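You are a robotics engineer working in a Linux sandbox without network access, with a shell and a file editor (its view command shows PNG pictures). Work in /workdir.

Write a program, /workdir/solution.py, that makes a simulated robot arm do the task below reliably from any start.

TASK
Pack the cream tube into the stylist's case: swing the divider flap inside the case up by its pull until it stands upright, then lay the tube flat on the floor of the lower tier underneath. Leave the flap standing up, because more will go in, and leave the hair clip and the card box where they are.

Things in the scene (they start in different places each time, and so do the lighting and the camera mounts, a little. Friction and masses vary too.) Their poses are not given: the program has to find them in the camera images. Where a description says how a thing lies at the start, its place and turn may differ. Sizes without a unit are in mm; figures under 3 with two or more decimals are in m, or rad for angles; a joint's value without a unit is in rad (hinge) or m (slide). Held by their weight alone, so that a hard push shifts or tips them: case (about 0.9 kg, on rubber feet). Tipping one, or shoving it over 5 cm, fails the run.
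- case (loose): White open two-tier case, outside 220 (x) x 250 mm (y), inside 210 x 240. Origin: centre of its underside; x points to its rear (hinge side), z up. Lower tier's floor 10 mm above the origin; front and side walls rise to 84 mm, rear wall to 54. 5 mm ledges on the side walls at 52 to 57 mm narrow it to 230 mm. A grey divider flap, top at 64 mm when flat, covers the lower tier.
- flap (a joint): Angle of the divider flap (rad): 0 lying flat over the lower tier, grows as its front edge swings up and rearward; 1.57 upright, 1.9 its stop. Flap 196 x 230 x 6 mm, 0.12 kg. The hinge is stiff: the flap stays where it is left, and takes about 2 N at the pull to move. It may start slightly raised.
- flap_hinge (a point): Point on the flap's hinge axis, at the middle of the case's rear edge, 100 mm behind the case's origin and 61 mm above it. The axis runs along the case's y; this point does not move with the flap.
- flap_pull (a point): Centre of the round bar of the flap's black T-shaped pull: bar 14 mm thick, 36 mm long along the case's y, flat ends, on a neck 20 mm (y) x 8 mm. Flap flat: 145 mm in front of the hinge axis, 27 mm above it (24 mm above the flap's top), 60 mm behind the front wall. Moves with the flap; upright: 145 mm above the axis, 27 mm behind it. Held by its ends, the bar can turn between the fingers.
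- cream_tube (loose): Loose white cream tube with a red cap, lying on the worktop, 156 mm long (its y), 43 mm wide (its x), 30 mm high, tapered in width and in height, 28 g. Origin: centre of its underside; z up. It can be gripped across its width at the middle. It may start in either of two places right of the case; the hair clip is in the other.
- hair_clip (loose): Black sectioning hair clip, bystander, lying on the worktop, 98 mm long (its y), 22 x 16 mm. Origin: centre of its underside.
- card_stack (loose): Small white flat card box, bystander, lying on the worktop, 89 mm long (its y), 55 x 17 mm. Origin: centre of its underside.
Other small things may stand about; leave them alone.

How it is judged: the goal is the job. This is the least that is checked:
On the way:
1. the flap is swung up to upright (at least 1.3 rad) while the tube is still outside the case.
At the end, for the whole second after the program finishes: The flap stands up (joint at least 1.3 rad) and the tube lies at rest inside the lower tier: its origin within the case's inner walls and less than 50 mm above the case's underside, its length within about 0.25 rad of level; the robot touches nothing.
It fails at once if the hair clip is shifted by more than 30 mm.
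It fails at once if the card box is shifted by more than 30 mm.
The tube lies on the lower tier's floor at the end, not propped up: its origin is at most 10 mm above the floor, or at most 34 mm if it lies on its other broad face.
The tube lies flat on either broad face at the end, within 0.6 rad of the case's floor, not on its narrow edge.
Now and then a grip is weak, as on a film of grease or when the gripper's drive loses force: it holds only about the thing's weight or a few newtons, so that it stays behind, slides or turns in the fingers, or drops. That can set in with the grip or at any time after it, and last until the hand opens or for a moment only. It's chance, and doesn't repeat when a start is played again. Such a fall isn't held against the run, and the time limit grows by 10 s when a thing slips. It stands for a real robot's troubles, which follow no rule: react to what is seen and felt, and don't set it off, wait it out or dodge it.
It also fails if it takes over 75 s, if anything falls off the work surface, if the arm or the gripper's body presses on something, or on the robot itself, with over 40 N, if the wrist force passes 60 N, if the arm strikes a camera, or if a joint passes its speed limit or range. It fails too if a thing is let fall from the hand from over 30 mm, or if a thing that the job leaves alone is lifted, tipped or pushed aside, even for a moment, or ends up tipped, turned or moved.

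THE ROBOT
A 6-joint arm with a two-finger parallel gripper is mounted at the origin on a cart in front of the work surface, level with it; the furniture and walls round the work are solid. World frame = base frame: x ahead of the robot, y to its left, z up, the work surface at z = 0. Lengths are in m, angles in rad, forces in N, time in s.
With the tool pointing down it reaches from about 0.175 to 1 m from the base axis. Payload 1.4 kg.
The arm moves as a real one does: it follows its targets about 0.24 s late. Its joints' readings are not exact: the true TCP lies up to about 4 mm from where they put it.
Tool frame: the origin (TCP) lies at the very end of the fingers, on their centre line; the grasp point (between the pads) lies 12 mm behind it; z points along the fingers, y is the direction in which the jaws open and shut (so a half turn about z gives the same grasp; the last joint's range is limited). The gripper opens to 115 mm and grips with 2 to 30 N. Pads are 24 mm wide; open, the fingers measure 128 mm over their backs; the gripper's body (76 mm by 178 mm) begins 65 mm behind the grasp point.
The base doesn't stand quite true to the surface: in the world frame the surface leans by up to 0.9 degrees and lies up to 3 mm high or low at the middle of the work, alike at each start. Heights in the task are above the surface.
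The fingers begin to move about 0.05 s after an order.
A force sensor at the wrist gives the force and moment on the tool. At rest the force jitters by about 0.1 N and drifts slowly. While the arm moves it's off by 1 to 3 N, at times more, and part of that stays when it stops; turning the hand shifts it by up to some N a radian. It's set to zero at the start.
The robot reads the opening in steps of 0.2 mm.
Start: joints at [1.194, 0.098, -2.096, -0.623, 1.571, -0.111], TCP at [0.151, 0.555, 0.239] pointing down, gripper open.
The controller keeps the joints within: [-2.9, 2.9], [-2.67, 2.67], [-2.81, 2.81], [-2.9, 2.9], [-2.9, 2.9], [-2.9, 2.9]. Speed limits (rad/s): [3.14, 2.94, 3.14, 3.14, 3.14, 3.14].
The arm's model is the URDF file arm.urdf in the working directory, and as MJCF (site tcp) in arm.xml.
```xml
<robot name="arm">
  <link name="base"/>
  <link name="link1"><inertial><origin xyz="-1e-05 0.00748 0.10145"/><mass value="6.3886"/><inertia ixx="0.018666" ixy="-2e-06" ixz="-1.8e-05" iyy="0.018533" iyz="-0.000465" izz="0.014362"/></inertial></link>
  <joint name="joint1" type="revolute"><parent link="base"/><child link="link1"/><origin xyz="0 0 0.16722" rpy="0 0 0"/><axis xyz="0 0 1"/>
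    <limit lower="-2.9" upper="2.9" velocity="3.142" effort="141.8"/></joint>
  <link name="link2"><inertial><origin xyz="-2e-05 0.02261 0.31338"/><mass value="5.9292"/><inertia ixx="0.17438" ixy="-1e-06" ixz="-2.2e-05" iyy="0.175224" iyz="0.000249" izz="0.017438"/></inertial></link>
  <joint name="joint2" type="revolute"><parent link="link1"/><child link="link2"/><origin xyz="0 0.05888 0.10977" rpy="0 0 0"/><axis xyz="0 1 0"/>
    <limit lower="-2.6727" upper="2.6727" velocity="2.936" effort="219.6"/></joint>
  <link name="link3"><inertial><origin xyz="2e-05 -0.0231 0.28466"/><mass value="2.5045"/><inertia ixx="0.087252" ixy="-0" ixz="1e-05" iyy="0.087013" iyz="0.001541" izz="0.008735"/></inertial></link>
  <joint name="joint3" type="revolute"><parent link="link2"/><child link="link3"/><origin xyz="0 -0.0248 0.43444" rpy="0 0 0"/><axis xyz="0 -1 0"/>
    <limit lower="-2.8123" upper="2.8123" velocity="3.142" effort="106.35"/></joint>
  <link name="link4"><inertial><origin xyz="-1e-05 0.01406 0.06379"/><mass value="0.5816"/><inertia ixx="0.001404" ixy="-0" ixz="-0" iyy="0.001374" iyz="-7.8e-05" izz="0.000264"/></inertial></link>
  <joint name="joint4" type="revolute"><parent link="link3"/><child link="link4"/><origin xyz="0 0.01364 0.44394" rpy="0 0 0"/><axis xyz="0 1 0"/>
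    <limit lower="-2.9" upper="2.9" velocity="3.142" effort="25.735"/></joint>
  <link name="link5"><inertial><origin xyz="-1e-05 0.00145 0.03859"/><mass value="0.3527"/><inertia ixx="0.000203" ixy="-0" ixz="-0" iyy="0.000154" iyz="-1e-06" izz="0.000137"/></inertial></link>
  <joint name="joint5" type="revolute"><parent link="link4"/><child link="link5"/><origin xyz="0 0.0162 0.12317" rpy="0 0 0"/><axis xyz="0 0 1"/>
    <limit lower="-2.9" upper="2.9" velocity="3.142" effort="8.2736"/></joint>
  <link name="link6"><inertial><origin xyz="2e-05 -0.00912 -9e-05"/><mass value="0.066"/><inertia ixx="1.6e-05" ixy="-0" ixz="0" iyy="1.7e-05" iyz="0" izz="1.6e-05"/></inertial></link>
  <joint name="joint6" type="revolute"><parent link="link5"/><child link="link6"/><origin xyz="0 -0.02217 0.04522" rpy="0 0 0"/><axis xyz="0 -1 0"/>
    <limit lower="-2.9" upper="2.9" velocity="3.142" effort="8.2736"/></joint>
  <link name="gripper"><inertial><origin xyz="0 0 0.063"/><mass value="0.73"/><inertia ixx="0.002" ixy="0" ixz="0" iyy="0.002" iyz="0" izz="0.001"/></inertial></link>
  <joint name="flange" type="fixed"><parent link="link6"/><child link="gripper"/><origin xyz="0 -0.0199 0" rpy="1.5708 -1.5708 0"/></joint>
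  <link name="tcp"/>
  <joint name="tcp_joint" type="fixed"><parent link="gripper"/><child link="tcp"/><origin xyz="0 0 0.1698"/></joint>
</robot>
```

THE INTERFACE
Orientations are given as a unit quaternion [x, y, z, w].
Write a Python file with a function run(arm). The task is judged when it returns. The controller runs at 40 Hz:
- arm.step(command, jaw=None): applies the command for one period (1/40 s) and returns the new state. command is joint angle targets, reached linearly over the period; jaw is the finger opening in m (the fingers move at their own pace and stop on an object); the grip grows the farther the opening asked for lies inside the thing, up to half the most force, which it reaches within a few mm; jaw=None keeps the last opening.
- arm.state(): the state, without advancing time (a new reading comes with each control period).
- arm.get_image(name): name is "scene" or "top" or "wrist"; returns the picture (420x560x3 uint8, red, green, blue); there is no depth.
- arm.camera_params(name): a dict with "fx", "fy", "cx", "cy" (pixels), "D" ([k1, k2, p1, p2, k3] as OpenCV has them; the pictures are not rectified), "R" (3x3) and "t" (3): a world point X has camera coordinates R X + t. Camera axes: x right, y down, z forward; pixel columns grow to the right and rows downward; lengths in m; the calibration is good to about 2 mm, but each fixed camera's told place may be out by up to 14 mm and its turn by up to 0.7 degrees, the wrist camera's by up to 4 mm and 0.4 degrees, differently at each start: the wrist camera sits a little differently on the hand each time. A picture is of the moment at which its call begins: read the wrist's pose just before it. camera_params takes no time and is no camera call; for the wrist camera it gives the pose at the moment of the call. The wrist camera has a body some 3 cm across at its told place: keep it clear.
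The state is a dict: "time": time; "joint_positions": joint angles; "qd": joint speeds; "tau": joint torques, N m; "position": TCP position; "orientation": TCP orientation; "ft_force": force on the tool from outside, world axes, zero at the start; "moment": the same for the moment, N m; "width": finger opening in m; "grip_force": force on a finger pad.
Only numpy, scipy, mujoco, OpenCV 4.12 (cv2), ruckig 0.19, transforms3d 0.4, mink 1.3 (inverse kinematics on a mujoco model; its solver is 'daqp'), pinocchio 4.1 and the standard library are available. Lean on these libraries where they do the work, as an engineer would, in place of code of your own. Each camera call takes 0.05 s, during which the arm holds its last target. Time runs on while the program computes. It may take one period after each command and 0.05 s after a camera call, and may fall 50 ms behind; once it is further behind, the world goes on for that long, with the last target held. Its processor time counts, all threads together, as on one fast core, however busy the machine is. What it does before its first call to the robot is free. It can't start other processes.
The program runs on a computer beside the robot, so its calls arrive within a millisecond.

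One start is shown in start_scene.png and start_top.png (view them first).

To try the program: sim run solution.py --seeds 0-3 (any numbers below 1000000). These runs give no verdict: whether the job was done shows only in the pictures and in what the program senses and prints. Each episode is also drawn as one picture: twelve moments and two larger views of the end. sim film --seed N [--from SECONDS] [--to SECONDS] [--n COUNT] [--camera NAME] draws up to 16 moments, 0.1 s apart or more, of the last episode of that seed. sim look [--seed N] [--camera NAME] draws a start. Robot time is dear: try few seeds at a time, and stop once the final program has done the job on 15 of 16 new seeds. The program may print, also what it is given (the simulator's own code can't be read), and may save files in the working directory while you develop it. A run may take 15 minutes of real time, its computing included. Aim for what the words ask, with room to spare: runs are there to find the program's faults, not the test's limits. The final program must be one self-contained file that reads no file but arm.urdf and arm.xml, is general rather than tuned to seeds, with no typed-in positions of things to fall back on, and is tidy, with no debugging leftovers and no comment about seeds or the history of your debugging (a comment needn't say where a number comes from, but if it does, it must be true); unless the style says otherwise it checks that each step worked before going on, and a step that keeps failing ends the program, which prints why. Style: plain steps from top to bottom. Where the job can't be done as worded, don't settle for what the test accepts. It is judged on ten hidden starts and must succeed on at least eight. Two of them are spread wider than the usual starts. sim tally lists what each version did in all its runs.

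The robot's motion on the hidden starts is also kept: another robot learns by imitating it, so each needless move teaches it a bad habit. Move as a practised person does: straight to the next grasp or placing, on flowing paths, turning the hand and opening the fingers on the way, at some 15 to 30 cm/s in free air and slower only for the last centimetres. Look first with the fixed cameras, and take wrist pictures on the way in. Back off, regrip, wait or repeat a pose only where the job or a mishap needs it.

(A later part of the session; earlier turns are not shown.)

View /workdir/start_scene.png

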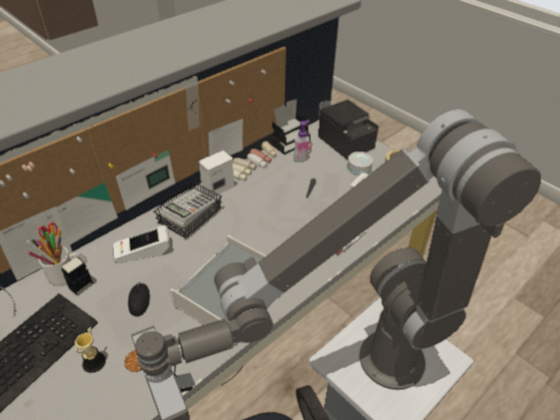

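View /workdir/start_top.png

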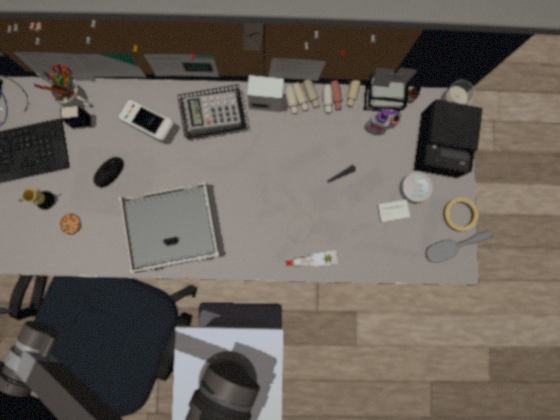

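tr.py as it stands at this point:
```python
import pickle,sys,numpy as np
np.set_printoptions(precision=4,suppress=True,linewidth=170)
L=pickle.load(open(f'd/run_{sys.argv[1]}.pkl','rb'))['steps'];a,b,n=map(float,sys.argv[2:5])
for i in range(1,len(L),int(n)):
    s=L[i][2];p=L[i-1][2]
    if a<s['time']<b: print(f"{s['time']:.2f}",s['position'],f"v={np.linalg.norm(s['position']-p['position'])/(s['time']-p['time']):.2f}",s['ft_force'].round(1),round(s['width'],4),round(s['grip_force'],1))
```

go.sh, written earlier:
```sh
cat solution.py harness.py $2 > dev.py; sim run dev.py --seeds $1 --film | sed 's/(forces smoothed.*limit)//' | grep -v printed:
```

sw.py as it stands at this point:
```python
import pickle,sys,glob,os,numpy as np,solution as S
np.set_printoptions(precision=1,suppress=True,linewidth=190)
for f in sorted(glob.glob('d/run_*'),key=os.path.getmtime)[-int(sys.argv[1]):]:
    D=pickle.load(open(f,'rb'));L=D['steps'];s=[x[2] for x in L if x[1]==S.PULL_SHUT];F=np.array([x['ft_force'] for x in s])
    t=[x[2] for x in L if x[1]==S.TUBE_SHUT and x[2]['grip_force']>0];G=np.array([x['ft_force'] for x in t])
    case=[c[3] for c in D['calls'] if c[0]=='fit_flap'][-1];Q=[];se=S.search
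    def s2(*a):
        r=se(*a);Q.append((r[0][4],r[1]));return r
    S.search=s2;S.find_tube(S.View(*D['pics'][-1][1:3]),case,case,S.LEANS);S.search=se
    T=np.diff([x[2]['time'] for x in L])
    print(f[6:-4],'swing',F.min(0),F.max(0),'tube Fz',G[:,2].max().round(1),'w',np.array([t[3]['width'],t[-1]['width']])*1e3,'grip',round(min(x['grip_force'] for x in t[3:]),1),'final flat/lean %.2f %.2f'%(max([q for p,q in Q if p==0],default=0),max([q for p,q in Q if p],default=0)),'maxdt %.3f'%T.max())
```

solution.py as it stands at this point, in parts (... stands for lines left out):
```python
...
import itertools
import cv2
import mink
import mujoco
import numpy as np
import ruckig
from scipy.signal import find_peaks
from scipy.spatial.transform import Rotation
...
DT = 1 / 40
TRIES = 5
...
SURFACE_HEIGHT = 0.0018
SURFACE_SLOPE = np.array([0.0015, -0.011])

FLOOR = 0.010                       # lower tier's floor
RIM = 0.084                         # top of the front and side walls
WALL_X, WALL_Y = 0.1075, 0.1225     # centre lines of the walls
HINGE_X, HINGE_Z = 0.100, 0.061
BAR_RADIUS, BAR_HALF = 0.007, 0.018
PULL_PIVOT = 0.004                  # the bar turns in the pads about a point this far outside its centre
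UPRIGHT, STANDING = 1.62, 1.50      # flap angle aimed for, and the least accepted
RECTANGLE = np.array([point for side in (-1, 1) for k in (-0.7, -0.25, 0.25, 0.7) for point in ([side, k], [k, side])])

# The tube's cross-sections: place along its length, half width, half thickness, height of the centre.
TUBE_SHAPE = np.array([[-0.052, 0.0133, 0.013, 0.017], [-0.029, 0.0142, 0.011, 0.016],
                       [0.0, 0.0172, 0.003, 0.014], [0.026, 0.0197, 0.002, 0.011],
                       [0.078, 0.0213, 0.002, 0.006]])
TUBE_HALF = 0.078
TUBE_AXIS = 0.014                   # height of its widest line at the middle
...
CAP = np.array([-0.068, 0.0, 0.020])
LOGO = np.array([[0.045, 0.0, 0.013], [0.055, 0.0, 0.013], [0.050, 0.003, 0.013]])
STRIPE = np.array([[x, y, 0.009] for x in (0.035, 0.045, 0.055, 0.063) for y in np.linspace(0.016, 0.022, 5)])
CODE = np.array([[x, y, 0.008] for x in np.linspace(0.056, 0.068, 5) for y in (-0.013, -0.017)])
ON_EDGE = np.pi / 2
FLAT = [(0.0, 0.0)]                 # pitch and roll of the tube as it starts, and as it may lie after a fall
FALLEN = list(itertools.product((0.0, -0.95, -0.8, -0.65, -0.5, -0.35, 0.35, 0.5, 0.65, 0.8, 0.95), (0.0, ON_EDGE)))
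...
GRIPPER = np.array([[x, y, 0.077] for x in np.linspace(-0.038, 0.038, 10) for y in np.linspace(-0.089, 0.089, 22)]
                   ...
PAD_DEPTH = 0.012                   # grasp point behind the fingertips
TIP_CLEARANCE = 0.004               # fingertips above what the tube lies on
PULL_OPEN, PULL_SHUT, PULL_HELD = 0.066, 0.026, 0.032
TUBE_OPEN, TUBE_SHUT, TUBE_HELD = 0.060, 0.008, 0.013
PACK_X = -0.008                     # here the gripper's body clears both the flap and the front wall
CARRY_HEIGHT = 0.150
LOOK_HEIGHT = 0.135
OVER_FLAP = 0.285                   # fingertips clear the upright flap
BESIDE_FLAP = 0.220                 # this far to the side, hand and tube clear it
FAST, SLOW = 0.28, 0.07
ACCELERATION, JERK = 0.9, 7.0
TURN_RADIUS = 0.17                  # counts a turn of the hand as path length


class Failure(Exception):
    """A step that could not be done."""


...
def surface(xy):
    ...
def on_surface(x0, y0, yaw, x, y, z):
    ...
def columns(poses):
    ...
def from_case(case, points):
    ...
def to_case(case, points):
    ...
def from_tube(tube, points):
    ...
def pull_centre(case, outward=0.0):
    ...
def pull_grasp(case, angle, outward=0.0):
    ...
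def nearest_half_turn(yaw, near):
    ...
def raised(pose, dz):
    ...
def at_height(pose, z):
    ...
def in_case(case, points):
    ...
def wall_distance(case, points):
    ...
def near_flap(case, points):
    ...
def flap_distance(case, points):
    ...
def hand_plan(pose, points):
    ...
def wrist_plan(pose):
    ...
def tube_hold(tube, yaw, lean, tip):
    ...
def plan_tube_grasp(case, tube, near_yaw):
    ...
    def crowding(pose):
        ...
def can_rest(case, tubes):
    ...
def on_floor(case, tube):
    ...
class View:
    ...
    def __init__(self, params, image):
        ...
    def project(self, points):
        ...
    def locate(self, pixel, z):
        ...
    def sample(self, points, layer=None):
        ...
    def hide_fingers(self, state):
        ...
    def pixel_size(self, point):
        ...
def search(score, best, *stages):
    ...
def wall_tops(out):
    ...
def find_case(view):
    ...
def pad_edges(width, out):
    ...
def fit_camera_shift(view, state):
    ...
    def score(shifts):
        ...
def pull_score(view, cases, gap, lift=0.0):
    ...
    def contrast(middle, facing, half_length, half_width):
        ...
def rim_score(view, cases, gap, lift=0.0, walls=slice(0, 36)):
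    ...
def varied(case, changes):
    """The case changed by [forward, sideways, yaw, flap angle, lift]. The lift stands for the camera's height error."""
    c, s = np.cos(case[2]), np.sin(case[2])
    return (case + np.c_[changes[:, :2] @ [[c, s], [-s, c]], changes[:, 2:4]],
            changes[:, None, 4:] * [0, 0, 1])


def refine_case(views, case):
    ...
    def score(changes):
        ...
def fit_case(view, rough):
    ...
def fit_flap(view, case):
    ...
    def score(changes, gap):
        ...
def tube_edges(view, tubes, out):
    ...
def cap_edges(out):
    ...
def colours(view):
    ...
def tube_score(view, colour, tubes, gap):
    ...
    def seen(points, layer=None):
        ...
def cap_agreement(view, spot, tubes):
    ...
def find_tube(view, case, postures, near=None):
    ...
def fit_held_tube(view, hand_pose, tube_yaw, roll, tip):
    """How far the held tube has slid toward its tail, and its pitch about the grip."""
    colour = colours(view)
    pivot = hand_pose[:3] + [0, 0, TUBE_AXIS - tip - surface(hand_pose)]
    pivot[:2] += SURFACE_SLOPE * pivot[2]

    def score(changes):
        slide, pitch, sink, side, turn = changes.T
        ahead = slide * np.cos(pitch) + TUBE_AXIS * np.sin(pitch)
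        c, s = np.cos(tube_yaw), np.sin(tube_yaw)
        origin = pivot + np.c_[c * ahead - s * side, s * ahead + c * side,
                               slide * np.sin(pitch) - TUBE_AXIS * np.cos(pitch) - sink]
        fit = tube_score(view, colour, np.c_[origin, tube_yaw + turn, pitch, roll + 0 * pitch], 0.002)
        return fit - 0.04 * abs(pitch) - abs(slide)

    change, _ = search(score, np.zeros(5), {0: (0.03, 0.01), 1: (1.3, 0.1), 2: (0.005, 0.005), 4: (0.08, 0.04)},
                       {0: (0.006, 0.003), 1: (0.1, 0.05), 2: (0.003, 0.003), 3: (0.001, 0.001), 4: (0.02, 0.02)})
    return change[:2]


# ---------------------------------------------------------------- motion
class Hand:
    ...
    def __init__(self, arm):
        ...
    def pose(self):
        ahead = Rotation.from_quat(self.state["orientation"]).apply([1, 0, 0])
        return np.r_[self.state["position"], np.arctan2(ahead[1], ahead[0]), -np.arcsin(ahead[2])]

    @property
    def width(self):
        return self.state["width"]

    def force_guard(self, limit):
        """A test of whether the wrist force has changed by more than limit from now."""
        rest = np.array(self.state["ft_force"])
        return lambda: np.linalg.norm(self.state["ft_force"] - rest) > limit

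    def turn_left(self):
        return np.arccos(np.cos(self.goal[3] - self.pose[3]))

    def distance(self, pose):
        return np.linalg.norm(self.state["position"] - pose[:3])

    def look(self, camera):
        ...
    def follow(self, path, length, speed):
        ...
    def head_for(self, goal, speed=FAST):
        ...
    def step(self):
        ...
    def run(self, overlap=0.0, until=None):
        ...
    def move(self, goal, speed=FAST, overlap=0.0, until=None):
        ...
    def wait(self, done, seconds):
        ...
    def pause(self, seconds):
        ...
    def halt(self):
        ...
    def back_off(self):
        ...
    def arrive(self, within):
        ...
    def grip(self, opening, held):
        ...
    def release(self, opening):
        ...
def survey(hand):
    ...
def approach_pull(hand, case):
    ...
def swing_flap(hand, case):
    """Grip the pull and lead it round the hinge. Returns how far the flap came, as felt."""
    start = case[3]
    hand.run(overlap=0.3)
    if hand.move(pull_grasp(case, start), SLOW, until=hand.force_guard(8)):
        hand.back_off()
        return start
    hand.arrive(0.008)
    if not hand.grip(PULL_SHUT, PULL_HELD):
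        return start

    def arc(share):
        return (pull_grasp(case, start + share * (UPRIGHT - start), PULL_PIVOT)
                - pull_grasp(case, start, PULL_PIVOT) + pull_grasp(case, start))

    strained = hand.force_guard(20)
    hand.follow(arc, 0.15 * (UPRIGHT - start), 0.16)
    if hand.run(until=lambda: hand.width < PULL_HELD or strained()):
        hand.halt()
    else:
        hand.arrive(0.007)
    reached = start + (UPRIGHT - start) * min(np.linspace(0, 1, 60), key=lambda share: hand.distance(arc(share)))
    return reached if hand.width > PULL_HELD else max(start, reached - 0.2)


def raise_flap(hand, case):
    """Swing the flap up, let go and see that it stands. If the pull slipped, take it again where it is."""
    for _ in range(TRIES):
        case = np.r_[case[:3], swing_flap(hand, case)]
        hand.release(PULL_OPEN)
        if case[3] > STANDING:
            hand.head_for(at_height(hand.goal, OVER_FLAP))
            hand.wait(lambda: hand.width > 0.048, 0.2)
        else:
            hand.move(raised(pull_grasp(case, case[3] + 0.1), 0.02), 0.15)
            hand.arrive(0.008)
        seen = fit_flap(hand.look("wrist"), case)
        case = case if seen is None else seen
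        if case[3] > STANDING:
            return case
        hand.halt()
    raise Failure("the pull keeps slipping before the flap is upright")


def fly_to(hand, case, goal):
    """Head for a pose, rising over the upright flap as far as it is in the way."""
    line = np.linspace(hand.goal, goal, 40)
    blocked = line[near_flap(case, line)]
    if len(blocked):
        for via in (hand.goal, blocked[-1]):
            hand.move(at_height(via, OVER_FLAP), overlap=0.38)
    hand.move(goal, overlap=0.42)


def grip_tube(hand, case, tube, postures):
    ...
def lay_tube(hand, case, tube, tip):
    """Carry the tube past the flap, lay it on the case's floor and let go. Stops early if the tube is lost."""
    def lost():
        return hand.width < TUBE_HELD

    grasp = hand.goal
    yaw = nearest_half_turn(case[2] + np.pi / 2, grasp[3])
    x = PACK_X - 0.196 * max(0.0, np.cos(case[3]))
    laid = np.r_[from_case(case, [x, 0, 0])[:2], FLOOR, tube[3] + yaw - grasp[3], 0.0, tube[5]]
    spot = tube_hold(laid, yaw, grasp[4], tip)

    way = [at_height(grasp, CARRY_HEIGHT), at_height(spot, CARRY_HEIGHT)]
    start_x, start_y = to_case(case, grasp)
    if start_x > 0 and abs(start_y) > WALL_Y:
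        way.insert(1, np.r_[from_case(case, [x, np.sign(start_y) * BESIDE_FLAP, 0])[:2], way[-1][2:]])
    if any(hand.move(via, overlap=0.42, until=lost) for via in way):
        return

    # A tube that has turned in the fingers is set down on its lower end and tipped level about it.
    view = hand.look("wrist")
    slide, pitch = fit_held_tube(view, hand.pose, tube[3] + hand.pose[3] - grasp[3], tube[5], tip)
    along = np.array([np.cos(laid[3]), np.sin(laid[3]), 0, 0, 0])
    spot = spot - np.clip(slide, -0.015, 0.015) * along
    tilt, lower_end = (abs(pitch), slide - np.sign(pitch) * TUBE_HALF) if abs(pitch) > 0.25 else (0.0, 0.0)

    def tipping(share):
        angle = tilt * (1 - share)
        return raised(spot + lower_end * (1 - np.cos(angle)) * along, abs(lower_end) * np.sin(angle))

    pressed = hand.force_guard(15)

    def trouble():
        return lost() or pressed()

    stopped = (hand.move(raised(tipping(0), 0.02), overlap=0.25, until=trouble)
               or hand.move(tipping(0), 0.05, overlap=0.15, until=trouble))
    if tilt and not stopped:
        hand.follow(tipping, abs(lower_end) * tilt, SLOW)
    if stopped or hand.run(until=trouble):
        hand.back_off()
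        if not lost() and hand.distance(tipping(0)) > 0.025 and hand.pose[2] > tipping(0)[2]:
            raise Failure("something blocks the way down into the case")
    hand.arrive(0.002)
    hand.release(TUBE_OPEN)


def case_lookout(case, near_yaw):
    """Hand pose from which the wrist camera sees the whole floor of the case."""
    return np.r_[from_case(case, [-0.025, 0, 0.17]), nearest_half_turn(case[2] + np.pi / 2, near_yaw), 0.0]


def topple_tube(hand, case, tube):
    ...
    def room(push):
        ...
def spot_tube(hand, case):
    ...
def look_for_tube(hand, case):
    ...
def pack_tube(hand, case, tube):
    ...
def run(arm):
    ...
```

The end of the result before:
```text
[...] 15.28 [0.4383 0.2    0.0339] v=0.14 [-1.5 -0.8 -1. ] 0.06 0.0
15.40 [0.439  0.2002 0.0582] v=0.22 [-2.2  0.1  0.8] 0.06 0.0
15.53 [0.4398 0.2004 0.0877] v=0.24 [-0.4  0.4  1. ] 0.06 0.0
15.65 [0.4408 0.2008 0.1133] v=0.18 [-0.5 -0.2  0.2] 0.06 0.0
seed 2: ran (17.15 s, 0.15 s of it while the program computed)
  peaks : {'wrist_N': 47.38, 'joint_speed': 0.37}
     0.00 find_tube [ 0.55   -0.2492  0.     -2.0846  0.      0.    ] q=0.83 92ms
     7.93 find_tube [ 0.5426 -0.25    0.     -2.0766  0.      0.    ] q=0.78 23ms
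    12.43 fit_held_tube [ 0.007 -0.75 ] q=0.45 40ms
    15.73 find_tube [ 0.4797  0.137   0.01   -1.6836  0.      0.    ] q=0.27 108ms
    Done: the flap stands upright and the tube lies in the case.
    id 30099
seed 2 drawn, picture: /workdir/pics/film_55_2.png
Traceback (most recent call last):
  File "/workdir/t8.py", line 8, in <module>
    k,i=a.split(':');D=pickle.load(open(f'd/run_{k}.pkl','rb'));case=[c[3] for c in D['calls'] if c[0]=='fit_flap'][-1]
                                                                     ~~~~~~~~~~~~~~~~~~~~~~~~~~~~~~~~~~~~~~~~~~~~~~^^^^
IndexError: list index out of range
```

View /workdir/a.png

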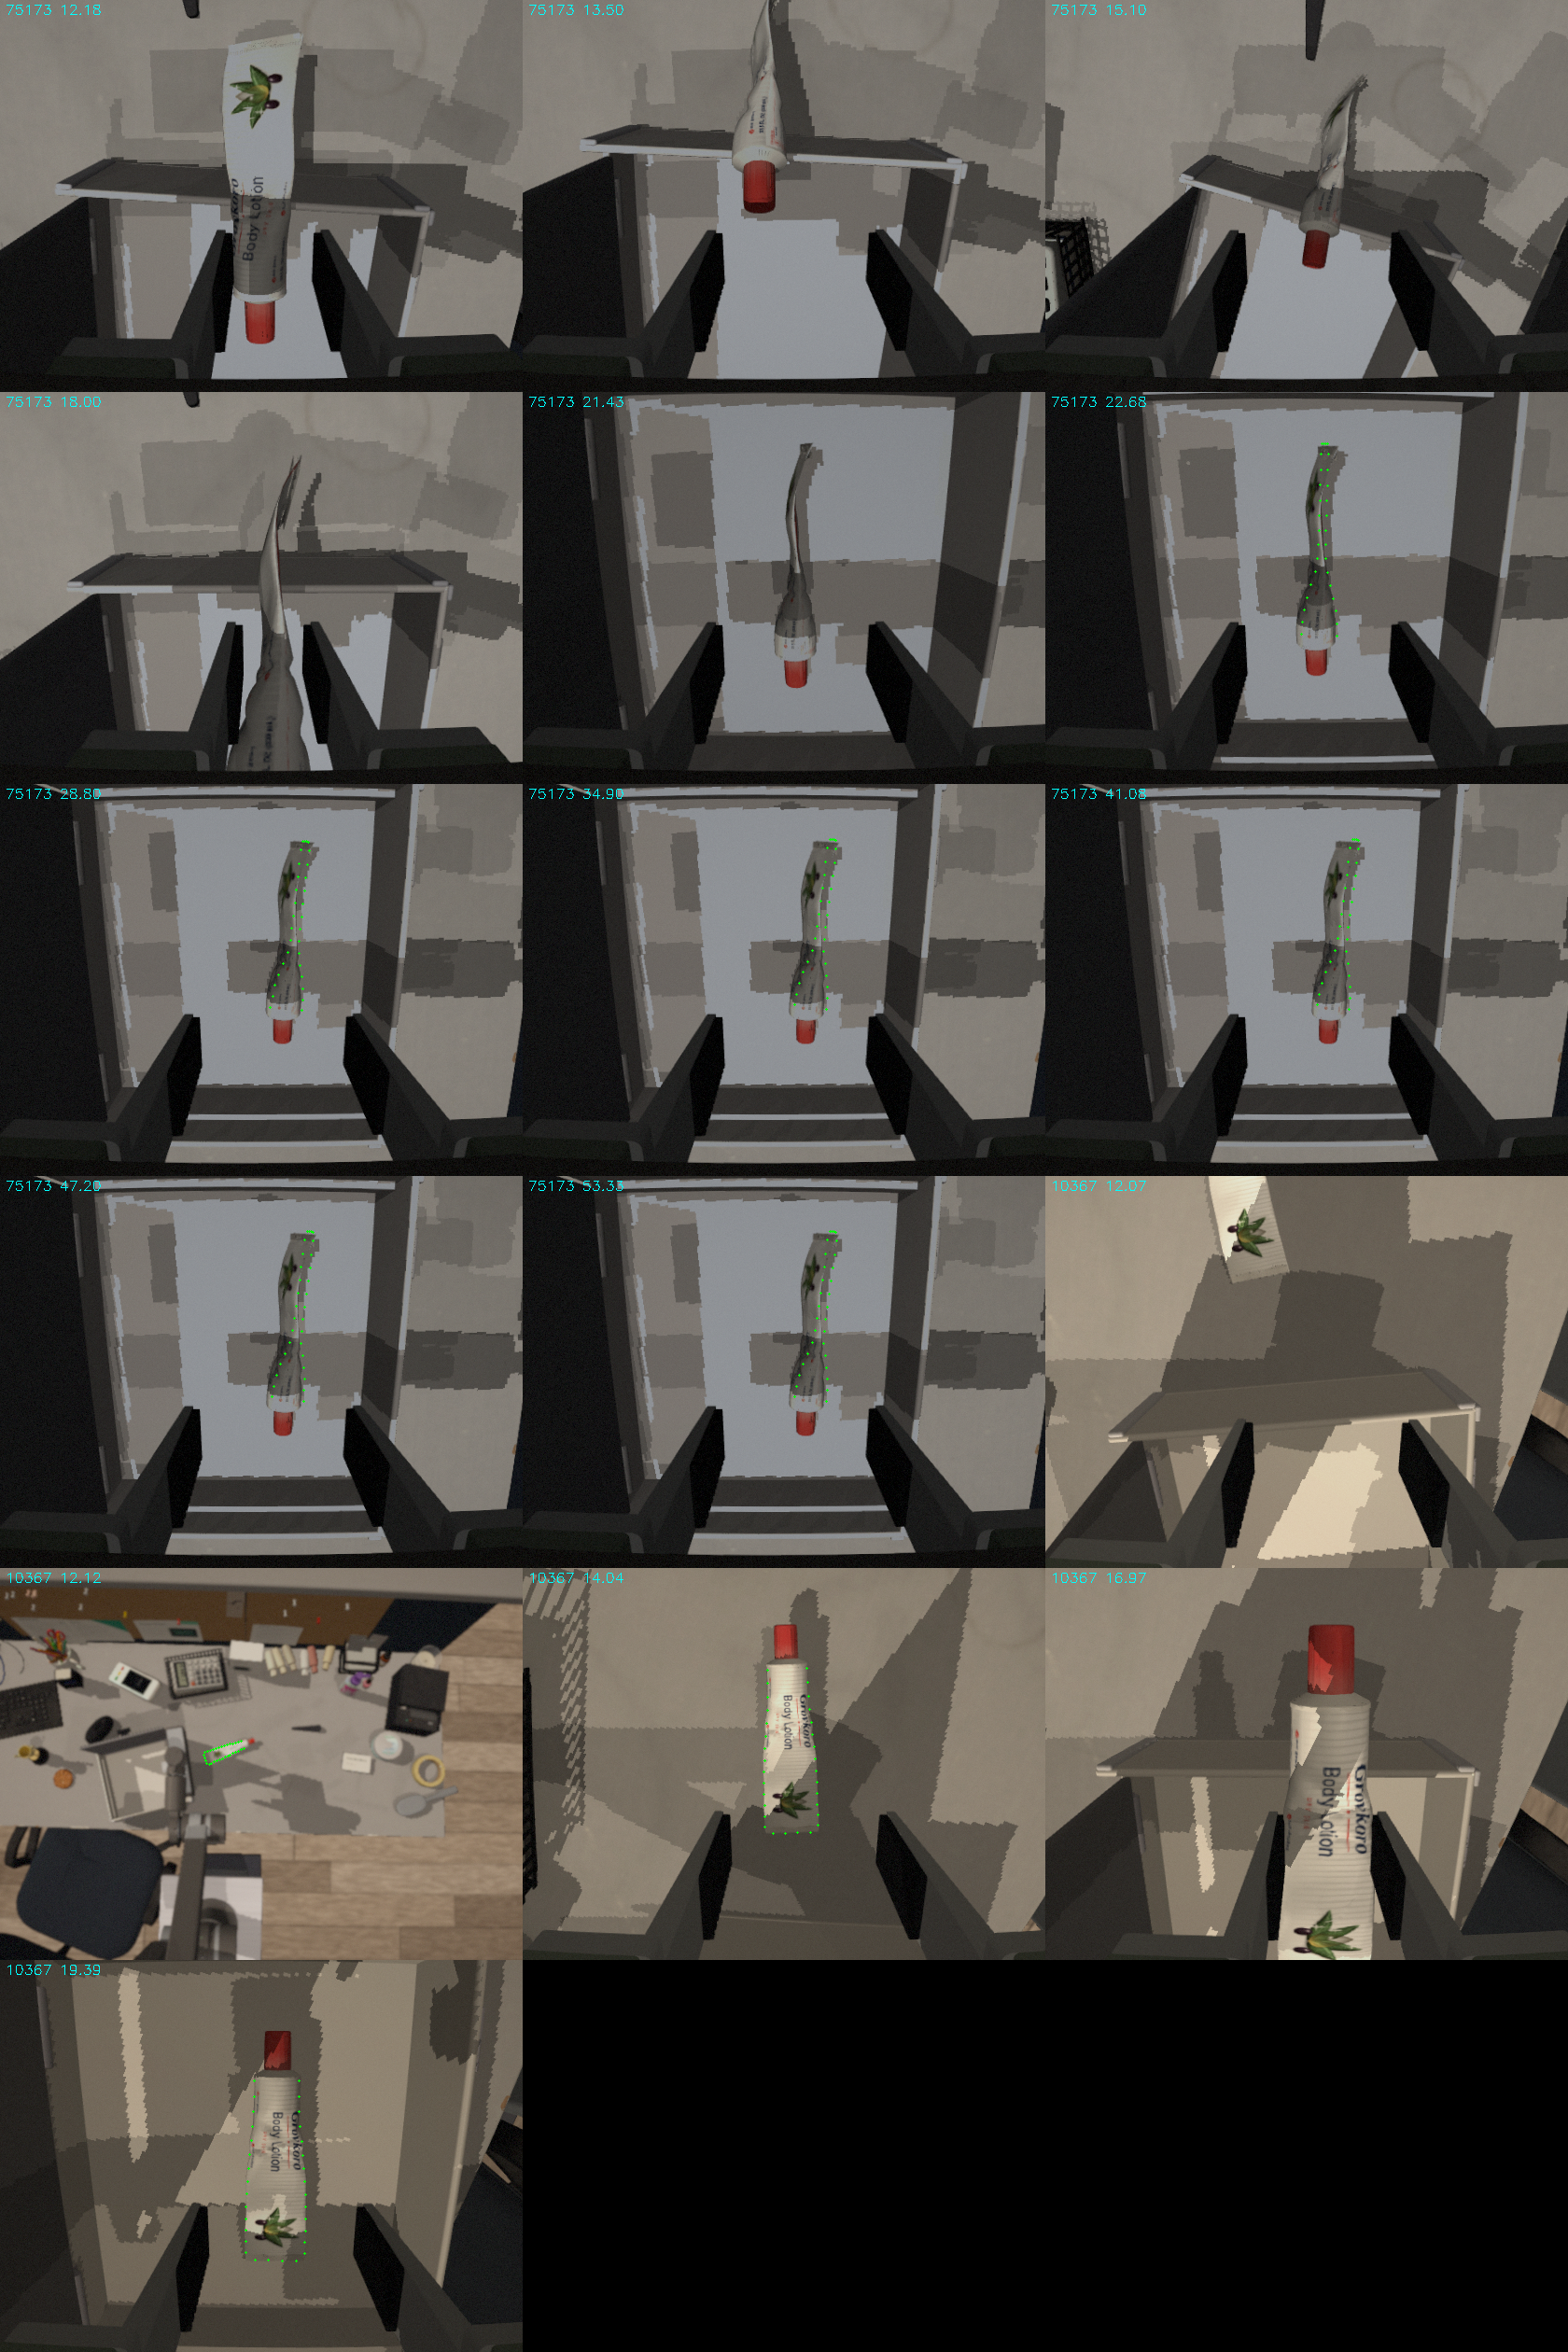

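```bash
cd /workdir; python3 - <<'E'
import pickle,numpy as np,cv2
for q,j,s in pickle.load(open('d/run_30099.pkl','rb'))['steps'][::2]:
    if np.linalg.norm(s['ft_force'])>10: print(round(s['time'],2),s['position'].round(3),s['ft_force'].round(1),s['width'],round(s['grip_force']))
cv2.imwrite('a.png',np.hstack([pickle.load(open(f'd/run_{k}.pkl','rb'))['pics'][-1][2] for k in(75173,10367,30099)])[...,::-1])
E
python3 tr.py 30099 13 15.2 4
```

View /workdir/a.png

```text
14.46 [0.478 0.134 0.025] [-10.4  -1.7  33.3] 0.031842 22
14.51 [0.479 0.134 0.025] [-10.8  -2.9  34.7] 0.031659 22
14.56 [0.481 0.135 0.025] [-12.3  -2.9  38.6] 0.031659 23
14.61 [0.481 0.135 0.024] [-12.5  -3.2  40.4] 0.031659 23
14.66 [0.482 0.135 0.024] [-12.9  -3.3  42.4] 0.031659 23
14.71 [0.482 0.135 0.024] [-13.4  -3.7  43.5] 0.031659 23
14.76 [0.482 0.135 0.024] [-13.9  -3.9  44.7] 0.031659 23
14.81 [0.483 0.135 0.024] [-14.2  -4.   45.2] 0.031842 23
13.03 [0.4756 0.1135 0.1236] v=0.14 [-0.3  0.4 -0.2] 0.0322 14.9
13.13 [0.4748 0.1136 0.1098] v=0.13 [-0.1  0.3 -0.3] 0.0322 14.9
13.23 [0.4739 0.1134 0.0987] v=0.10 [-0.   0.1 -0.6] 0.0322 14.9
13.33 [0.474  0.113  0.0911] v=0.07 [-0.1  0.1 -0.7] 0.0322 14.9
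13.43 [0.4742 0.1128 0.0851] v=0.06 [-0.4  0.  -0.6] 0.0322 14.9
13.53 [0.4743 0.1129 0.08  ] v=0.05 [-0.2  0.2 -0.2] 0.0322 14.9
13.63 [0.474  0.1147 0.0748] v=0.06 [-0.1 -0.5 -0.1] 0.0322 14.9
13.73 [0.4743 0.118  0.0693] v=0.07 [-0.4 -0.2 -0.5] 0.0322 14.9
13.83 [0.475  0.1216 0.0636] v=0.07 [-0.3 -0.3  0.7] 0.0322 14.9
13.93 [0.4757 0.125  0.0576] v=0.07 [0.  0.5 1.2] 0.0324 14.9
14.03 [0.4759 0.1279 0.0512] v=0.07 [-0.2  0.1  1.2] 0.0324 14.9
14.13 [0.476  0.1302 0.0446] v=0.07 [0.2 0.7 1.6] 0.0324 14.8
14.23 [0.4762 0.132  0.0378] v=0.07 [-0.4  0.6  0.8] 0.0322 14.5
14.33 [0.4763 0.1333 0.031 ] v=0.07 [0.1 0.9 0.7] 0.032 14.4
14.43 [0.4764 0.134  0.0249] v=0.05 [-11.5  -1.6  27.8] 0.0318 21.3
14.53 [0.4801 0.1345 0.0246] v=0.03 [-12.7  -3.2  38. ] 0.0317 23.1
14.63 [0.4817 0.1348 0.0245] v=0.01 [-12.9  -3.4  41.5] 0.0317 23.1
14.73 [0.4823 0.1349 0.0244] v=0.00 [-13.8  -3.9  44.3] 0.0317 23.3
14.83 [0.4826 0.1349 0.0244] v=0.00 [-14.3  -4.   45.5] 0.0318 23.2
14.93 [0.4781 0.1348 0.0198] v=0.06 [-1.5 -0.  -1.1] 0.0415 0.0
15.03 [0.4766 0.1347 0.018 ] v=0.01 [-0.6 -0.2 -0.1] 0.0558 0.0
15.13 [0.476  0.1346 0.0182] v=0.01 [-0.4  0.2  0.1] 0.0595 0.0
```

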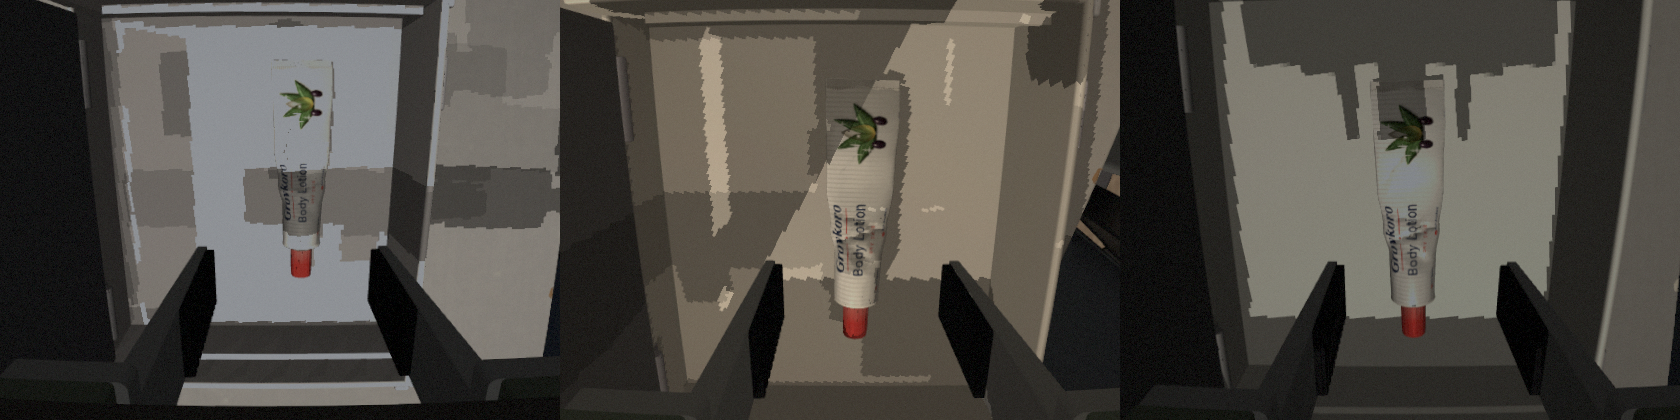

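```bash
cd /workdir; python3 - <<'E'
s=open('solution.py').read()
def rep(a,b):
    global s
    assert a in s,a
    s=s.replace(a,b)
def cut(a,b,new):
    global s
    s=s[:s.index(a)]+new+s[s.index(b):]
cut("    hand.arrive(0.008)\n    if not hand.grip(PULL","    reached = start",'''    hand.arrive(0.008)
    rest, strained = hand.force, hand.force_guard(22)
    if not hand.grip(PULL_SHUT, PULL_HELD):
        return start

    def arc(share):
        return (pull_grasp(case, start + share * (UPRIGHT - start), PULL_PIVOT)
                - pull_grasp(case, start, PULL_PIVOT) + pull_grasp(case, start))

    hinge = from_case(case, [HINGE_X, 0, HINGE_Z])
    hand.follow(arc, PULL_RADIUS * (UPRIGHT - start), 0.16)
    while hand.strokes and hand.width > PULL_HELD and not strained():
        # Give way along the radius, where a force only loads the hinge or lifts the case.
        outward = (hand.pose[:3] + [0, 0, PAD_DEPTH] - hinge) / PULL_RADIUS
        load = (hand.force - rest) @ outward
        hand.goal = hand.goal + np.r_[outward, 0, 0] * GIVE * (load - np.clip(load, -2.5, 2.5)) * DT
        hand.step()
    hand.halt()
    if hand.width > PULL_HELD and not strained():
        hand.arrive(0.007)
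''')
cut("    rest = np.array(self.state","    def turn_left",'''    rest = self.force
        return lambda: np.linalg.norm(self.force - rest) > limit

''')
rep("    def force_guard",'''    @property
    def force(self):
        return np.array(self.state["ft_force"])

    def force_guard''')
rep("PULL_PIVOT = 0.004 ","PULL_RADIUS = 0.1475                # from the hinge to the bar\nPULL_PIVOT = 0.004 ")
rep("TURN_RADIUS = ","GIVE = 0.0012                       # m/s per N with which the hand yields while it swings the flap\nTURN_RADIUS = ")
cut("    pressed = hand.force_guard(15)","def case_lookout",'''    touched, pressed = hand.force_guard(5), hand.force_guard(15)

    def landed():
        return touched() and hand.distance(spot) < 0.015

    def over():
        return lost() or landed() or pressed()

    if not (hand.move(raised(tipping(0), 0.022), overlap=0.25, until=over)
            or hand.move(tipping(0), 0.045, overlap=0.15, until=over)):
        if tilt:
            hand.follow(tipping, abs(lower_end) * tilt, 0.045)
        hand.run(until=over)
        hand.wait(lambda: over() or hand.distance(spot) < 0.002, 0.4)
    if pressed() and not landed():
        hand.back_off()
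        if not lost() and hand.pose[2] > tipping(0)[2] + 0.025:
            raise Failure("something blocks the way down into the case")
    hand.halt()
    hand.release(TUBE_OPEN)


''')
rep("4: (0.08, 0.04)}","4: (0.05, 0.05)}")
rep('''    """The case changed by [forward, sideways, yaw, flap angle, lift]. The lift stands for the camera's height error."""''','''    """The case changed by [forward, sideways, yaw, flap angle, lift]. Lift takes up the camera's height error."""''')
open('solution.py','w').write(s)
E
sh go.sh 2 f_p.py | grep -Ev "shift|_case|refine|1 run"; sh go.sh 23,120,125 | grep -Ev "shift|find_case|drawn"; python3 - <<'E'
s=open('sw.py').read().replace("case,case,S.LEANS","case,S.FALLEN,case").replace("r[0][4],r[1]","abs(r[0][4])+r[0][5],r[1]");open('sw.py','w').write(s)
E
python3 sw.py 4; sed -n '/^class Hand/,$p' solution.py
```

```text
seed 2: ran (17.28 s, 0.13 s of it while the program computed)
  peaks : {'wrist_N': 23.34, 'joint_speed': 0.37}
     0.00 find_tube [ 0.55   -0.2492  0.     -2.0846  0.      0.    ] q=0.83 91ms
     5.41 swing_flap 1.570033898305085 q=1.23 301ms
     5.58 fit_flap [ 0.4846  0.1265 -0.12    1.56  ] q=0.49 4ms
     7.91 find_tube [ 0.5425 -0.25    0.     -2.0766  0.      0.    ] q=0.79 16ms
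    12.43 fit_held_tube [ 0.007 -0.75 ] q=0.45 38ms
    15.88 find_tube [ 0.4765  0.1365  0.01   -1.6696  0.      0.    ] q=0.28 106ms
    Done: the flap stands upright and the tube lies in the case.
    id 30099
seed 2 drawn, picture: /workdir/pics/film_56_2.png
seed 23: ran (15.41 s, 0.11 s of it while the program computed)
  peaks : {'wrist_N': 6.29, 'joint_speed': 0.26}
     0.00 find_tube [ 0.5658 -0.2582  0.     -1.5816  0.      0.    ] q=0.90 72ms
     1.90 refine_case (array([0.4459, 0.2109, 0.289 , 0.122 ]), np.float32(1.1588035)) q=1.16 8ms
     1.90 fit_case [0.4459 0.2109 0.289  0.122 ] q=1.16 44ms
     2.38 refine_case (array([0.4463, 0.211 , 0.289 , 0.122 ]), np.float32(1.250669)) q=1.25 16ms
     5.20 swing_flap 1.569220338983051 q=1.25 278ms
     5.38 fit_flap [0.447  0.2086 0.289  1.5542] q=0.47 4ms
     8.05 find_tube [ 0.5694 -0.2454  0.     -1.5736  0.      0.    ] q=0.89 21ms
    11.55 fit_held_tube [0.003 0.1  ] q=0.53 39ms
    14.00 find_tube [ 0.4346  0.212   0.01   -1.2746  0.      0.    ] q=0.26 104ms
    Done: the flap stands upright and the tube lies in the case.
    id 10367
seed 120: ran (15.47 s, 0.12 s of it while the program computed)
  peaks : {'wrist_N': 5.33, 'joint_speed': 0.42}
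     0.00 find_tube [ 0.6819 -0.2036  0.     -1.4996  0.      0.    ] q=0.86 68ms
     2.57 refine_case (array([0.4838, 0.0158, 0.123 , 0.128 ]), np.float32(0.92743325)) q=0.93 8ms
     2.57 fit_case [0.4838 0.0158 0.123  0.128 ] q=0.93 48ms
     3.02 refine_case (array([0.4837, 0.0168, 0.111 , 0.146 ]), np.float32(1.002923)) q=1.00 16ms
     5.82 swing_flap 1.570033898305085 q=1.00 268ms
     5.99 fit_flap [0.4837 0.0163 0.111  1.58  ] q=0.53 5ms
     8.29 find_tube [ 0.6875 -0.1875  0.     -1.5246  0.      0.    ] q=0.77 24ms
    11.62 fit_held_tube [-0.003  0.   ] q=0.53 39ms
    14.07 find_tube [ 0.4775  0.0147  0.01   -1.4436  0.      0.    ] q=0.29 109ms
    Done: the flap stands upright and the tube lies in the case.
    id 65398
seed 125: ran (15.17 s, 0.12 s of it while the program computed)
  peaks : {'wrist_N': 5.98, 'joint_speed': 0.37}
     0.00 find_tube [ 0.5783 -0.1977  0.     -1.5746  0.      0.    ] q=0.82 64ms
     2.28 refine_case (array([ 0.4676,  0.0641, -0.188 ,  0.041 ]), np.float32(1.2647698)) q=1.26 12ms
     2.28 fit_case [ 0.4676  0.0641 -0.188   0.041 ] q=1.26 48ms
     2.81 refine_case (array([ 0.4676,  0.0636, -0.188 ,  0.041 ]), np.float32(1.220466)) q=1.22 19ms
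     5.71 swing_flap 1.5664745762711865 q=1.22 273ms
     5.88 fit_flap [ 0.4675  0.0632 -0.188   1.5665] q=0.46 7ms
     8.03 find_tube [ 0.5899 -0.1914  0.     -1.5836  0.      0.    ] q=0.67 19ms
    11.31 fit_held_tube [ 0.003 -0.05 ] q=0.53 32ms
    13.76 find_tube [ 0.4581  0.0691  0.01   -1.7516  0.      0.    ] q=0.30 104ms
    Done: the flap stands upright and the tube lies in the case.
    id 17705
3 run
30099 swing [-7.1 -2.2 -4.3] [3.  0.7 6.2] tube Fz 20.8 w [32.2 31.8] grip 13.5 final flat/lean 0.79 0.56 maxdt 0.075
10367 swing [-4.  -3.3 -3.7] [1.7 2.4 6.3] tube Fz 3.7 w [33.3 33.3] grip 15.0 final flat/lean 0.86 0.56 maxdt 0.075
17705 swing [-5.8 -3.5 -4.5] [3.6 0.7 5.5] tube Fz 4.1 w [33.7 33.7] grip 15.0 final flat/lean 0.73 0.54 maxdt 0.075
65398 swing [-5.1 -1.3 -6.5] [3.  1.3 1.5] tube Fz 2.8 w [34. 34.] grip 15.0 final flat/lean 0.71 0.56 maxdt 0.075
class Hand:
    """Moves the hand along jerk-limited strokes. Strokes that overlap in time add up to a rounded path."""

    def __init__(self, arm):
        model = mujoco.MjModel.from_xml_path("arm.xml")
        self.joints = mink.Configuration(model)
        self.task = mink.FrameTask("tcp", "site", position_cost=1.0, orientation_cost=0.3)
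        self.limits = [mink.ConfigurationLimit(model),
                       mink.VelocityLimit(model, {f"joint{k}": 2.4 for k in range(1, 7)})]
        self.arm = arm
        self.state = arm.state()
        self.joints.update(np.array(self.state["joint_positions"]))
        self.goal = self.pose       # where the strokes under way will end
        self.target = self.pose     # what was last sent
        self.strokes = []
        self.jaw = None
        self.camera_shift = None    # corrections of the wrist and top camera's told places
        self.top_shift = np.zeros(2)

    @property
    def pose(self):
        ahead = Rotation.from_quat(self.state["orientation"]).apply([1, 0, 0])
        return np.r_[self.state["position"], np.arctan2(ahead[1], ahead[0]), -np.arcsin(ahead[2])]

    @property
    def width(self):
        return self.state["width"]

    @property
    def force(self):
        return np.array(self.state["ft_force"])

    def force_guard(self, limit):
        """A test of whether the wrist force has changed by more than limit from now."""
        rest = self.force
        return lambda: np.linalg.norm(self.force - rest) > limit

    def turn_left(self):
        return np.arccos(np.cos(self.goal[3] - self.pose[3]))

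    def distance(self, pose):
        return np.linalg.norm(self.state["position"] - pose[:3])

    def look(self, camera):
        state = self.arm.state()
        view = View(self.arm.camera_params(camera), self.arm.get_image(camera))
        if camera == "wrist":
            if self.camera_shift is None:
                self.camera_shift = fit_camera_shift(view, state)
            view.eye += Rotation.from_quat(state["orientation"]).apply(self.camera_shift)
            view.hide_fingers(state)
        else:
            view.eye[:2] += self.top_shift
        return view

    def follow(self, path, length, speed):
        """Start a stroke along path(0..1), which begins at the present goal."""
        wish = ruckig.InputParameter(1)
        wish.target_position = [length]
        wish.max_velocity, wish.max_acceleration, wish.max_jerk = [speed], [ACCELERATION], [JERK]
        profile = ruckig.Trajectory(1)
        ruckig.Ruckig(1).calculate(wish, profile)
        self.goal = path(1.0)
        self.strokes.append([path(profile.at_time(t)[0][0] / length) - self.goal
                             for t in np.arange(DT, profile.duration, DT)])

    def head_for(self, goal, speed=FAST):
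        """Start a straight stroke."""
        start, change = self.goal, goal - self.goal
        length = max(np.linalg.norm(change[:3]), TURN_RADIUS * abs(change[3:]).max(), 1e-4)
        self.follow(lambda s: start + s * change, length, speed)

    def step(self):
        self.strokes = [stroke for stroke in self.strokes if stroke]
        self.target = self.goal + sum(stroke.pop(0) for stroke in self.strokes)
        turn = mink.SO3.from_rpy_radians(np.pi, self.target[4], self.target[3])
        self.task.set_target(mink.SE3.from_rotation_and_translation(turn, self.target[:3]))
        for _ in range(2):
            speeds = mink.solve_ik(self.joints, [self.task], DT / 2, "daqp", 1e-6, limits=self.limits)
            self.joints.integrate_inplace(speeds, DT / 2)
        self.state = self.arm.step(self.joints.q.copy(), self.jaw)

    def run(self, overlap=0.0, until=None):
        """Play the strokes up to their last overlap seconds. True if until() broke in first."""
        while max(map(len, self.strokes), default=0) * DT > overlap:
            if until and until():
                return True
            self.step()
        return False

    def move(self, goal, speed=FAST, overlap=0.0, until=None):
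        self.head_for(goal, speed)
        return self.run(overlap, until)

    def wait(self, done, seconds):
        """Keep going until done(), at most for so long. Tells whether it came true."""
        for _ in range(round(seconds / DT)):
            if done():
                return True
            self.step()
        return done()

    def pause(self, seconds):
        self.wait(lambda: False, seconds)

    def halt(self):
        self.goal, self.strokes = self.target, []

    def back_off(self):
        """Take back the lead that the target has over the hand, which has met something."""
        self.goal, self.strokes = raised(self.pose, 0.002), []
        self.pause(0.3)

    def arrive(self, within):
        self.wait(lambda: self.distance(self.goal) < within, 0.4)

    def grip(self, opening, held):
        """Shut the fingers. Tells whether they stopped on something at least held wide."""
        self.jaw = opening
        self.wait(lambda: self.state["grip_force"] > 10 or self.width < held, 0.8)
        return self.width > held

    def release(self, opening):
        free = min(self.width + 0.003, opening - 0.003)
        self.jaw = opening
        self.wait(lambda: self.width > free, 0.8)


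# ---------------------------------------------------------------- steps

def survey(hand):
    """Find the case and the tube with the top camera."""
    for _ in range(TRIES):
        view = hand.look("top")
        case = find_case(view)
        tube = None if case is None else find_tube(view, case, FLAT)
        if tube is not None:
            return case, tube
    raise Failure("the top camera doesn't show the " + ("case" if case is None else "tube"))


def approach_pull(hand, case):
    """Fly to just above the pull. Two wrist views on the way fix the case's pose and the flap's angle."""
    hand.jaw = PULL_OPEN
    over = raised(pull_grasp(case, 0.0), 0.16)
    hand.move(over, overlap=0.5)
    hand.head_for(raised(over, -0.08), 0.15)
    hand.wait(lambda: hand.distance(over) < 0.07, 1.0)
    for _ in range(TRIES):
        first = hand.look("wrist")
        seen = fit_case(first, case)
        if seen is not None:
            break
        hand.pause(0.15)
    else:
        raise Failure("the wrist camera doesn't show the case")
    above = raised(pull_grasp(seen, seen[3]), 0.03)
    hand.head_for(above, 0.15)
    hand.wait(lambda: hand.distance(above) < 0.06, 1.0)
    return refine_case([first, hand.look("wrist")], seen)[0]


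def swing_flap(hand, case):
    """Grip the pull and lead it round the hinge. Returns how far the flap came, as felt."""
    start = case[3]
    hand.run(overlap=0.3)
    if hand.move(pull_grasp(case, start), SLOW, until=hand.force_guard(8)):
        hand.back_off()
        return start
    hand.arrive(0.008)
    rest, strained = hand.force, hand.force_guard(22)
    if not hand.grip(PULL_SHUT, PULL_HELD):
        return start

    def arc(share):
        return (pull_grasp(case, start + share * (UPRIGHT - start), PULL_PIVOT)
                - pull_grasp(case, start, PULL_PIVOT) + pull_grasp(case, start))

    hinge = from_case(case, [HINGE_X, 0, HINGE_Z])
    hand.follow(arc, PULL_RADIUS * (UPRIGHT - start), 0.16)
    while hand.strokes and hand.width > PULL_HELD and not strained():
        # Give way along the radius, where a force only loads the hinge or lifts the case.
        outward = (hand.pose[:3] + [0, 0, PAD_DEPTH] - hinge) / PULL_RADIUS
        load = (hand.force - rest) @ outward
        hand.goal = hand.goal + np.r_[outward, 0, 0] * GIVE * (load - np.clip(load, -2.5, 2.5)) * DT
        hand.step()
    hand.halt()
    if hand.width > PULL_HELD and not strained():
        hand.arrive(0.007)
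    reached = start + (UPRIGHT - start) * min(np.linspace(0, 1, 60), key=lambda share: hand.distance(arc(share)))
    return reached if hand.width > PULL_HELD else max(start, reached - 0.2)


def raise_flap(hand, case):
    """Swing the flap up, let go and see that it stands. If the pull slipped, take it again where it is."""
    for _ in range(TRIES):
        case = np.r_[case[:3], swing_flap(hand, case)]
        hand.release(PULL_OPEN)
        if case[3] > STANDING:
            hand.head_for(at_height(hand.goal, OVER_FLAP))
            hand.wait(lambda: hand.width > 0.048, 0.2)
        else:
            hand.move(raised(pull_grasp(case, case[3] + 0.1), 0.02), 0.15)
            hand.arrive(0.008)
        seen = fit_flap(hand.look("wrist"), case)
        case = case if seen is None else seen
        if case[3] > STANDING:
            return case
        hand.halt()
    raise Failure("the pull keeps slipping before the flap is upright")


def fly_to(hand, case, goal):
    """Head for a pose, rising over the upright flap as far as it is in the way."""
    line = np.linspace(hand.goal, goal, 40)
    blocked = line[near_flap(case, line)]
    if len(blocked):
        for via in (hand.goal, blocked[-1]):
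            hand.move(at_height(via, OVER_FLAP), overlap=0.38)
    hand.move(goal, overlap=0.42)


def grip_tube(hand, case, tube, postures):
    """Come down on the tube, correcting by a wrist view on the way, and shut the fingers.

    Returns the tube's pose as seen and the fingertips' height on it, or None if nothing is held.
    """
    hand.jaw = TUBE_OPEN
    grasp, _ = plan_tube_grasp(case, tube, np.arctan2(tube[1], tube[0]) - 1.0)
    fly_to(hand, case, raised(grasp, 0.12))
    hand.head_for(raised(grasp, 0.05), 0.15)
    hand.wait(lambda: hand.distance(raised(grasp, 0.09)) < 0.055 and hand.turn_left() < 0.25, 1.0)
    seen = find_tube(hand.look("wrist"), case, postures, tube)
    if seen is None or np.linalg.norm(seen[:2] - tube[:2]) > 0.05 or on_floor(case, seen):
        return None
    grasp, tip = plan_tube_grasp(case, seen, grasp[3])
    hand.move(raised(grasp, 0.03), 0.15, overlap=0.25)
    if hand.move(grasp, SLOW, until=hand.force_guard(8)):
        hand.back_off()
        return None
    hand.arrive(0.005)
    return (seen, tip) if hand.grip(TUBE_SHUT, TUBE_HELD) else None


def lay_tube(hand, case, tube, tip):
    """Carry the tube past the flap, lay it on the case's floor and let go. Stops early if the tube is lost."""
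    def lost():
        return hand.width < TUBE_HELD

    grasp = hand.goal
    yaw = nearest_half_turn(case[2] + np.pi / 2, grasp[3])
    x = PACK_X - 0.196 * max(0.0, np.cos(case[3]))
    laid = np.r_[from_case(case, [x, 0, 0])[:2], FLOOR, tube[3] + yaw - grasp[3], 0.0, tube[5]]
    spot = tube_hold(laid, yaw, grasp[4], tip)

    way = [at_height(grasp, CARRY_HEIGHT), at_height(spot, CARRY_HEIGHT)]
    start_x, start_y = to_case(case, grasp)
    if start_x > 0 and abs(start_y) > WALL_Y:
        way.insert(1, np.r_[from_case(case, [x, np.sign(start_y) * BESIDE_FLAP, 0])[:2], way[-1][2:]])
    if any(hand.move(via, overlap=0.42, until=lost) for via in way):
        return

    # A tube that has turned in the fingers is set down on its lower end and tipped level about it.
    view = hand.look("wrist")
    slide, pitch = fit_held_tube(view, hand.pose, tube[3] + hand.pose[3] - grasp[3], tube[5], tip)
    along = np.array([np.cos(laid[3]), np.sin(laid[3]), 0, 0, 0])
    spot = spot - np.clip(slide, -0.015, 0.015) * along
    tilt, lower_end = (abs(pitch), slide - np.sign(pitch) * TUBE_HALF) if abs(pitch) > 0.25 else (0.0, 0.0)

    def tipping(share):
        angle = tilt * (1 - share)
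        return raised(spot + lower_end * (1 - np.cos(angle)) * along, abs(lower_end) * np.sin(angle))

    touched, pressed = hand.force_guard(5), hand.force_guard(15)

    def landed():
        return touched() and hand.distance(spot) < 0.015

    def over():
        return lost() or landed() or pressed()

    if not (hand.move(raised(tipping(0), 0.022), overlap=0.25, until=over)
            or hand.move(tipping(0), 0.045, overlap=0.15, until=over)):
        if tilt:
            hand.follow(tipping, abs(lower_end) * tilt, 0.045)
        hand.run(until=over)
        hand.wait(lambda: over() or hand.distance(spot) < 0.002, 0.4)
    if pressed() and not landed():
        hand.back_off()
        if not lost() and hand.pose[2] > tipping(0)[2] + 0.025:
            raise Failure("something blocks the way down into the case")
    hand.halt()
    hand.release(TUBE_OPEN)


def case_lookout(case, near_yaw):
    """Hand pose from which the wrist camera sees the whole floor of the case."""
    return np.r_[from_case(case, [-0.025, 0, 0.17]), nearest_half_turn(case[2] + np.pi / 2, near_yaw), 0.0]


def topple_tube(hand, case, tube):
    """Push a tube that stands on its narrow edge in the case over with the shut fingertips.

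    The push rises as it goes: the tube's near side has to come up, and the pads would hold it down.
    """
    def room(push):
        return np.min([0.075, 0.1] - abs(to_case(case, push[0]) - [-0.012, 0]))

    pushes = [from_tube(tube, [[0, 0.035 * side, 0.010], [0, -0.015 * side, 0.046]]) for side in (-1, 1)]
    pushes = [push for push in pushes if room(push) > 0 and room(push[::-1]) > 0]
    if not pushes:
        raise Failure("the tube stands on its edge too near a wall to be pushed over")
    # Push toward the middle of the case. Near the flap the hand leans away from it.
    push = min(pushes, key=room)
    lean = -np.clip((to_case(case, push)[:, 0].max() + 0.01) / 0.15, 0, 0.35)
    start, end = (np.r_[point, case[2], lean] for point in push)
    lookout = case_lookout(case, hand.goal[3])
    turned = np.r_[lookout[:3], start[3:]]
    hand.jaw = 0.002
    for via in (turned, raised(start, 0.07), raised(start, 0.02)):
        hand.move(via, overlap=0.3)
    blocked = hand.force_guard(8)
    if hand.move(start, SLOW, overlap=0.1, until=blocked) or hand.move(end, SLOW, until=blocked):
        hand.back_off()
    for via in (raised(hand.goal, 0.06), turned, lookout):
        hand.move(via, overlap=0.3)
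    hand.run()


def spot_tube(hand, case):
    """Find the tube with the wrist or the top camera, moving the arm out of the picture if need be."""
    for camera in ("wrist", "top"):
        tube = find_tube(hand.look(camera), case, FALLEN, hand.pose)
        if tube is not None:
            return tube
    fly_to(hand, case, np.r_[from_case(case, [-0.05, 0.2, OVER_FLAP]), case[2], 0.0])
    hand.run()
    tube = find_tube(hand.look("top"), case, FALLEN)
    if tube is None:
        raise Failure("lost sight of the tube")
    return tube


def look_for_tube(hand, case):
    """Rise with open fingers and see where and how the tube lies now."""
    hand.jaw = TUBE_OPEN
    hand.halt()
    if hand.goal[2] < LOOK_HEIGHT - 0.02:
        hand.move(at_height(hand.goal, LOOK_HEIGHT))
    else:
        hand.pause(0.7)             # a fallen tube comes to rest
    tube = spot_tube(hand, case)
    if in_case(case, tube) and np.linalg.norm(tube[:2] - hand.pose[:2]) > 0.035:
        hand.jaw = 0.11
        hand.move(case_lookout(case, hand.goal[3]))
        hand.arrive(0.005)
        tube = spot_tube(hand, case)
    return tube


def pack_tube(hand, case, tube):
    """Put the tube in the case and see that it lies flat there. After a slip, go on from where it is."""
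    for attempt in range(TRIES):
        if on_floor(case, tube):
            topple_tube(hand, case, tube)
        elif held := grip_tube(hand, case, tube, FALLEN if attempt else FLAT):
            lay_tube(hand, case, *held)
        tube = look_for_tube(hand, case)
        if on_floor(case, tube) and tube[5] != ON_EDGE:
            return
    raise Failure("the tube still doesn't lie flat in the case")


def run(arm):
    hand = Hand(arm)
    try:
        rough_case, tube = survey(hand)
        case = approach_pull(hand, rough_case)
        hand.top_shift = case[:2] - rough_case[:2]
        tube[:2] += hand.top_shift
        case = raise_flap(hand, case)
        pack_tube(hand, case, tube)
        print("Done: the flap stands upright and the tube lies in the case.")
    except Failure as reason:
        print("Stopped:", reason)
```

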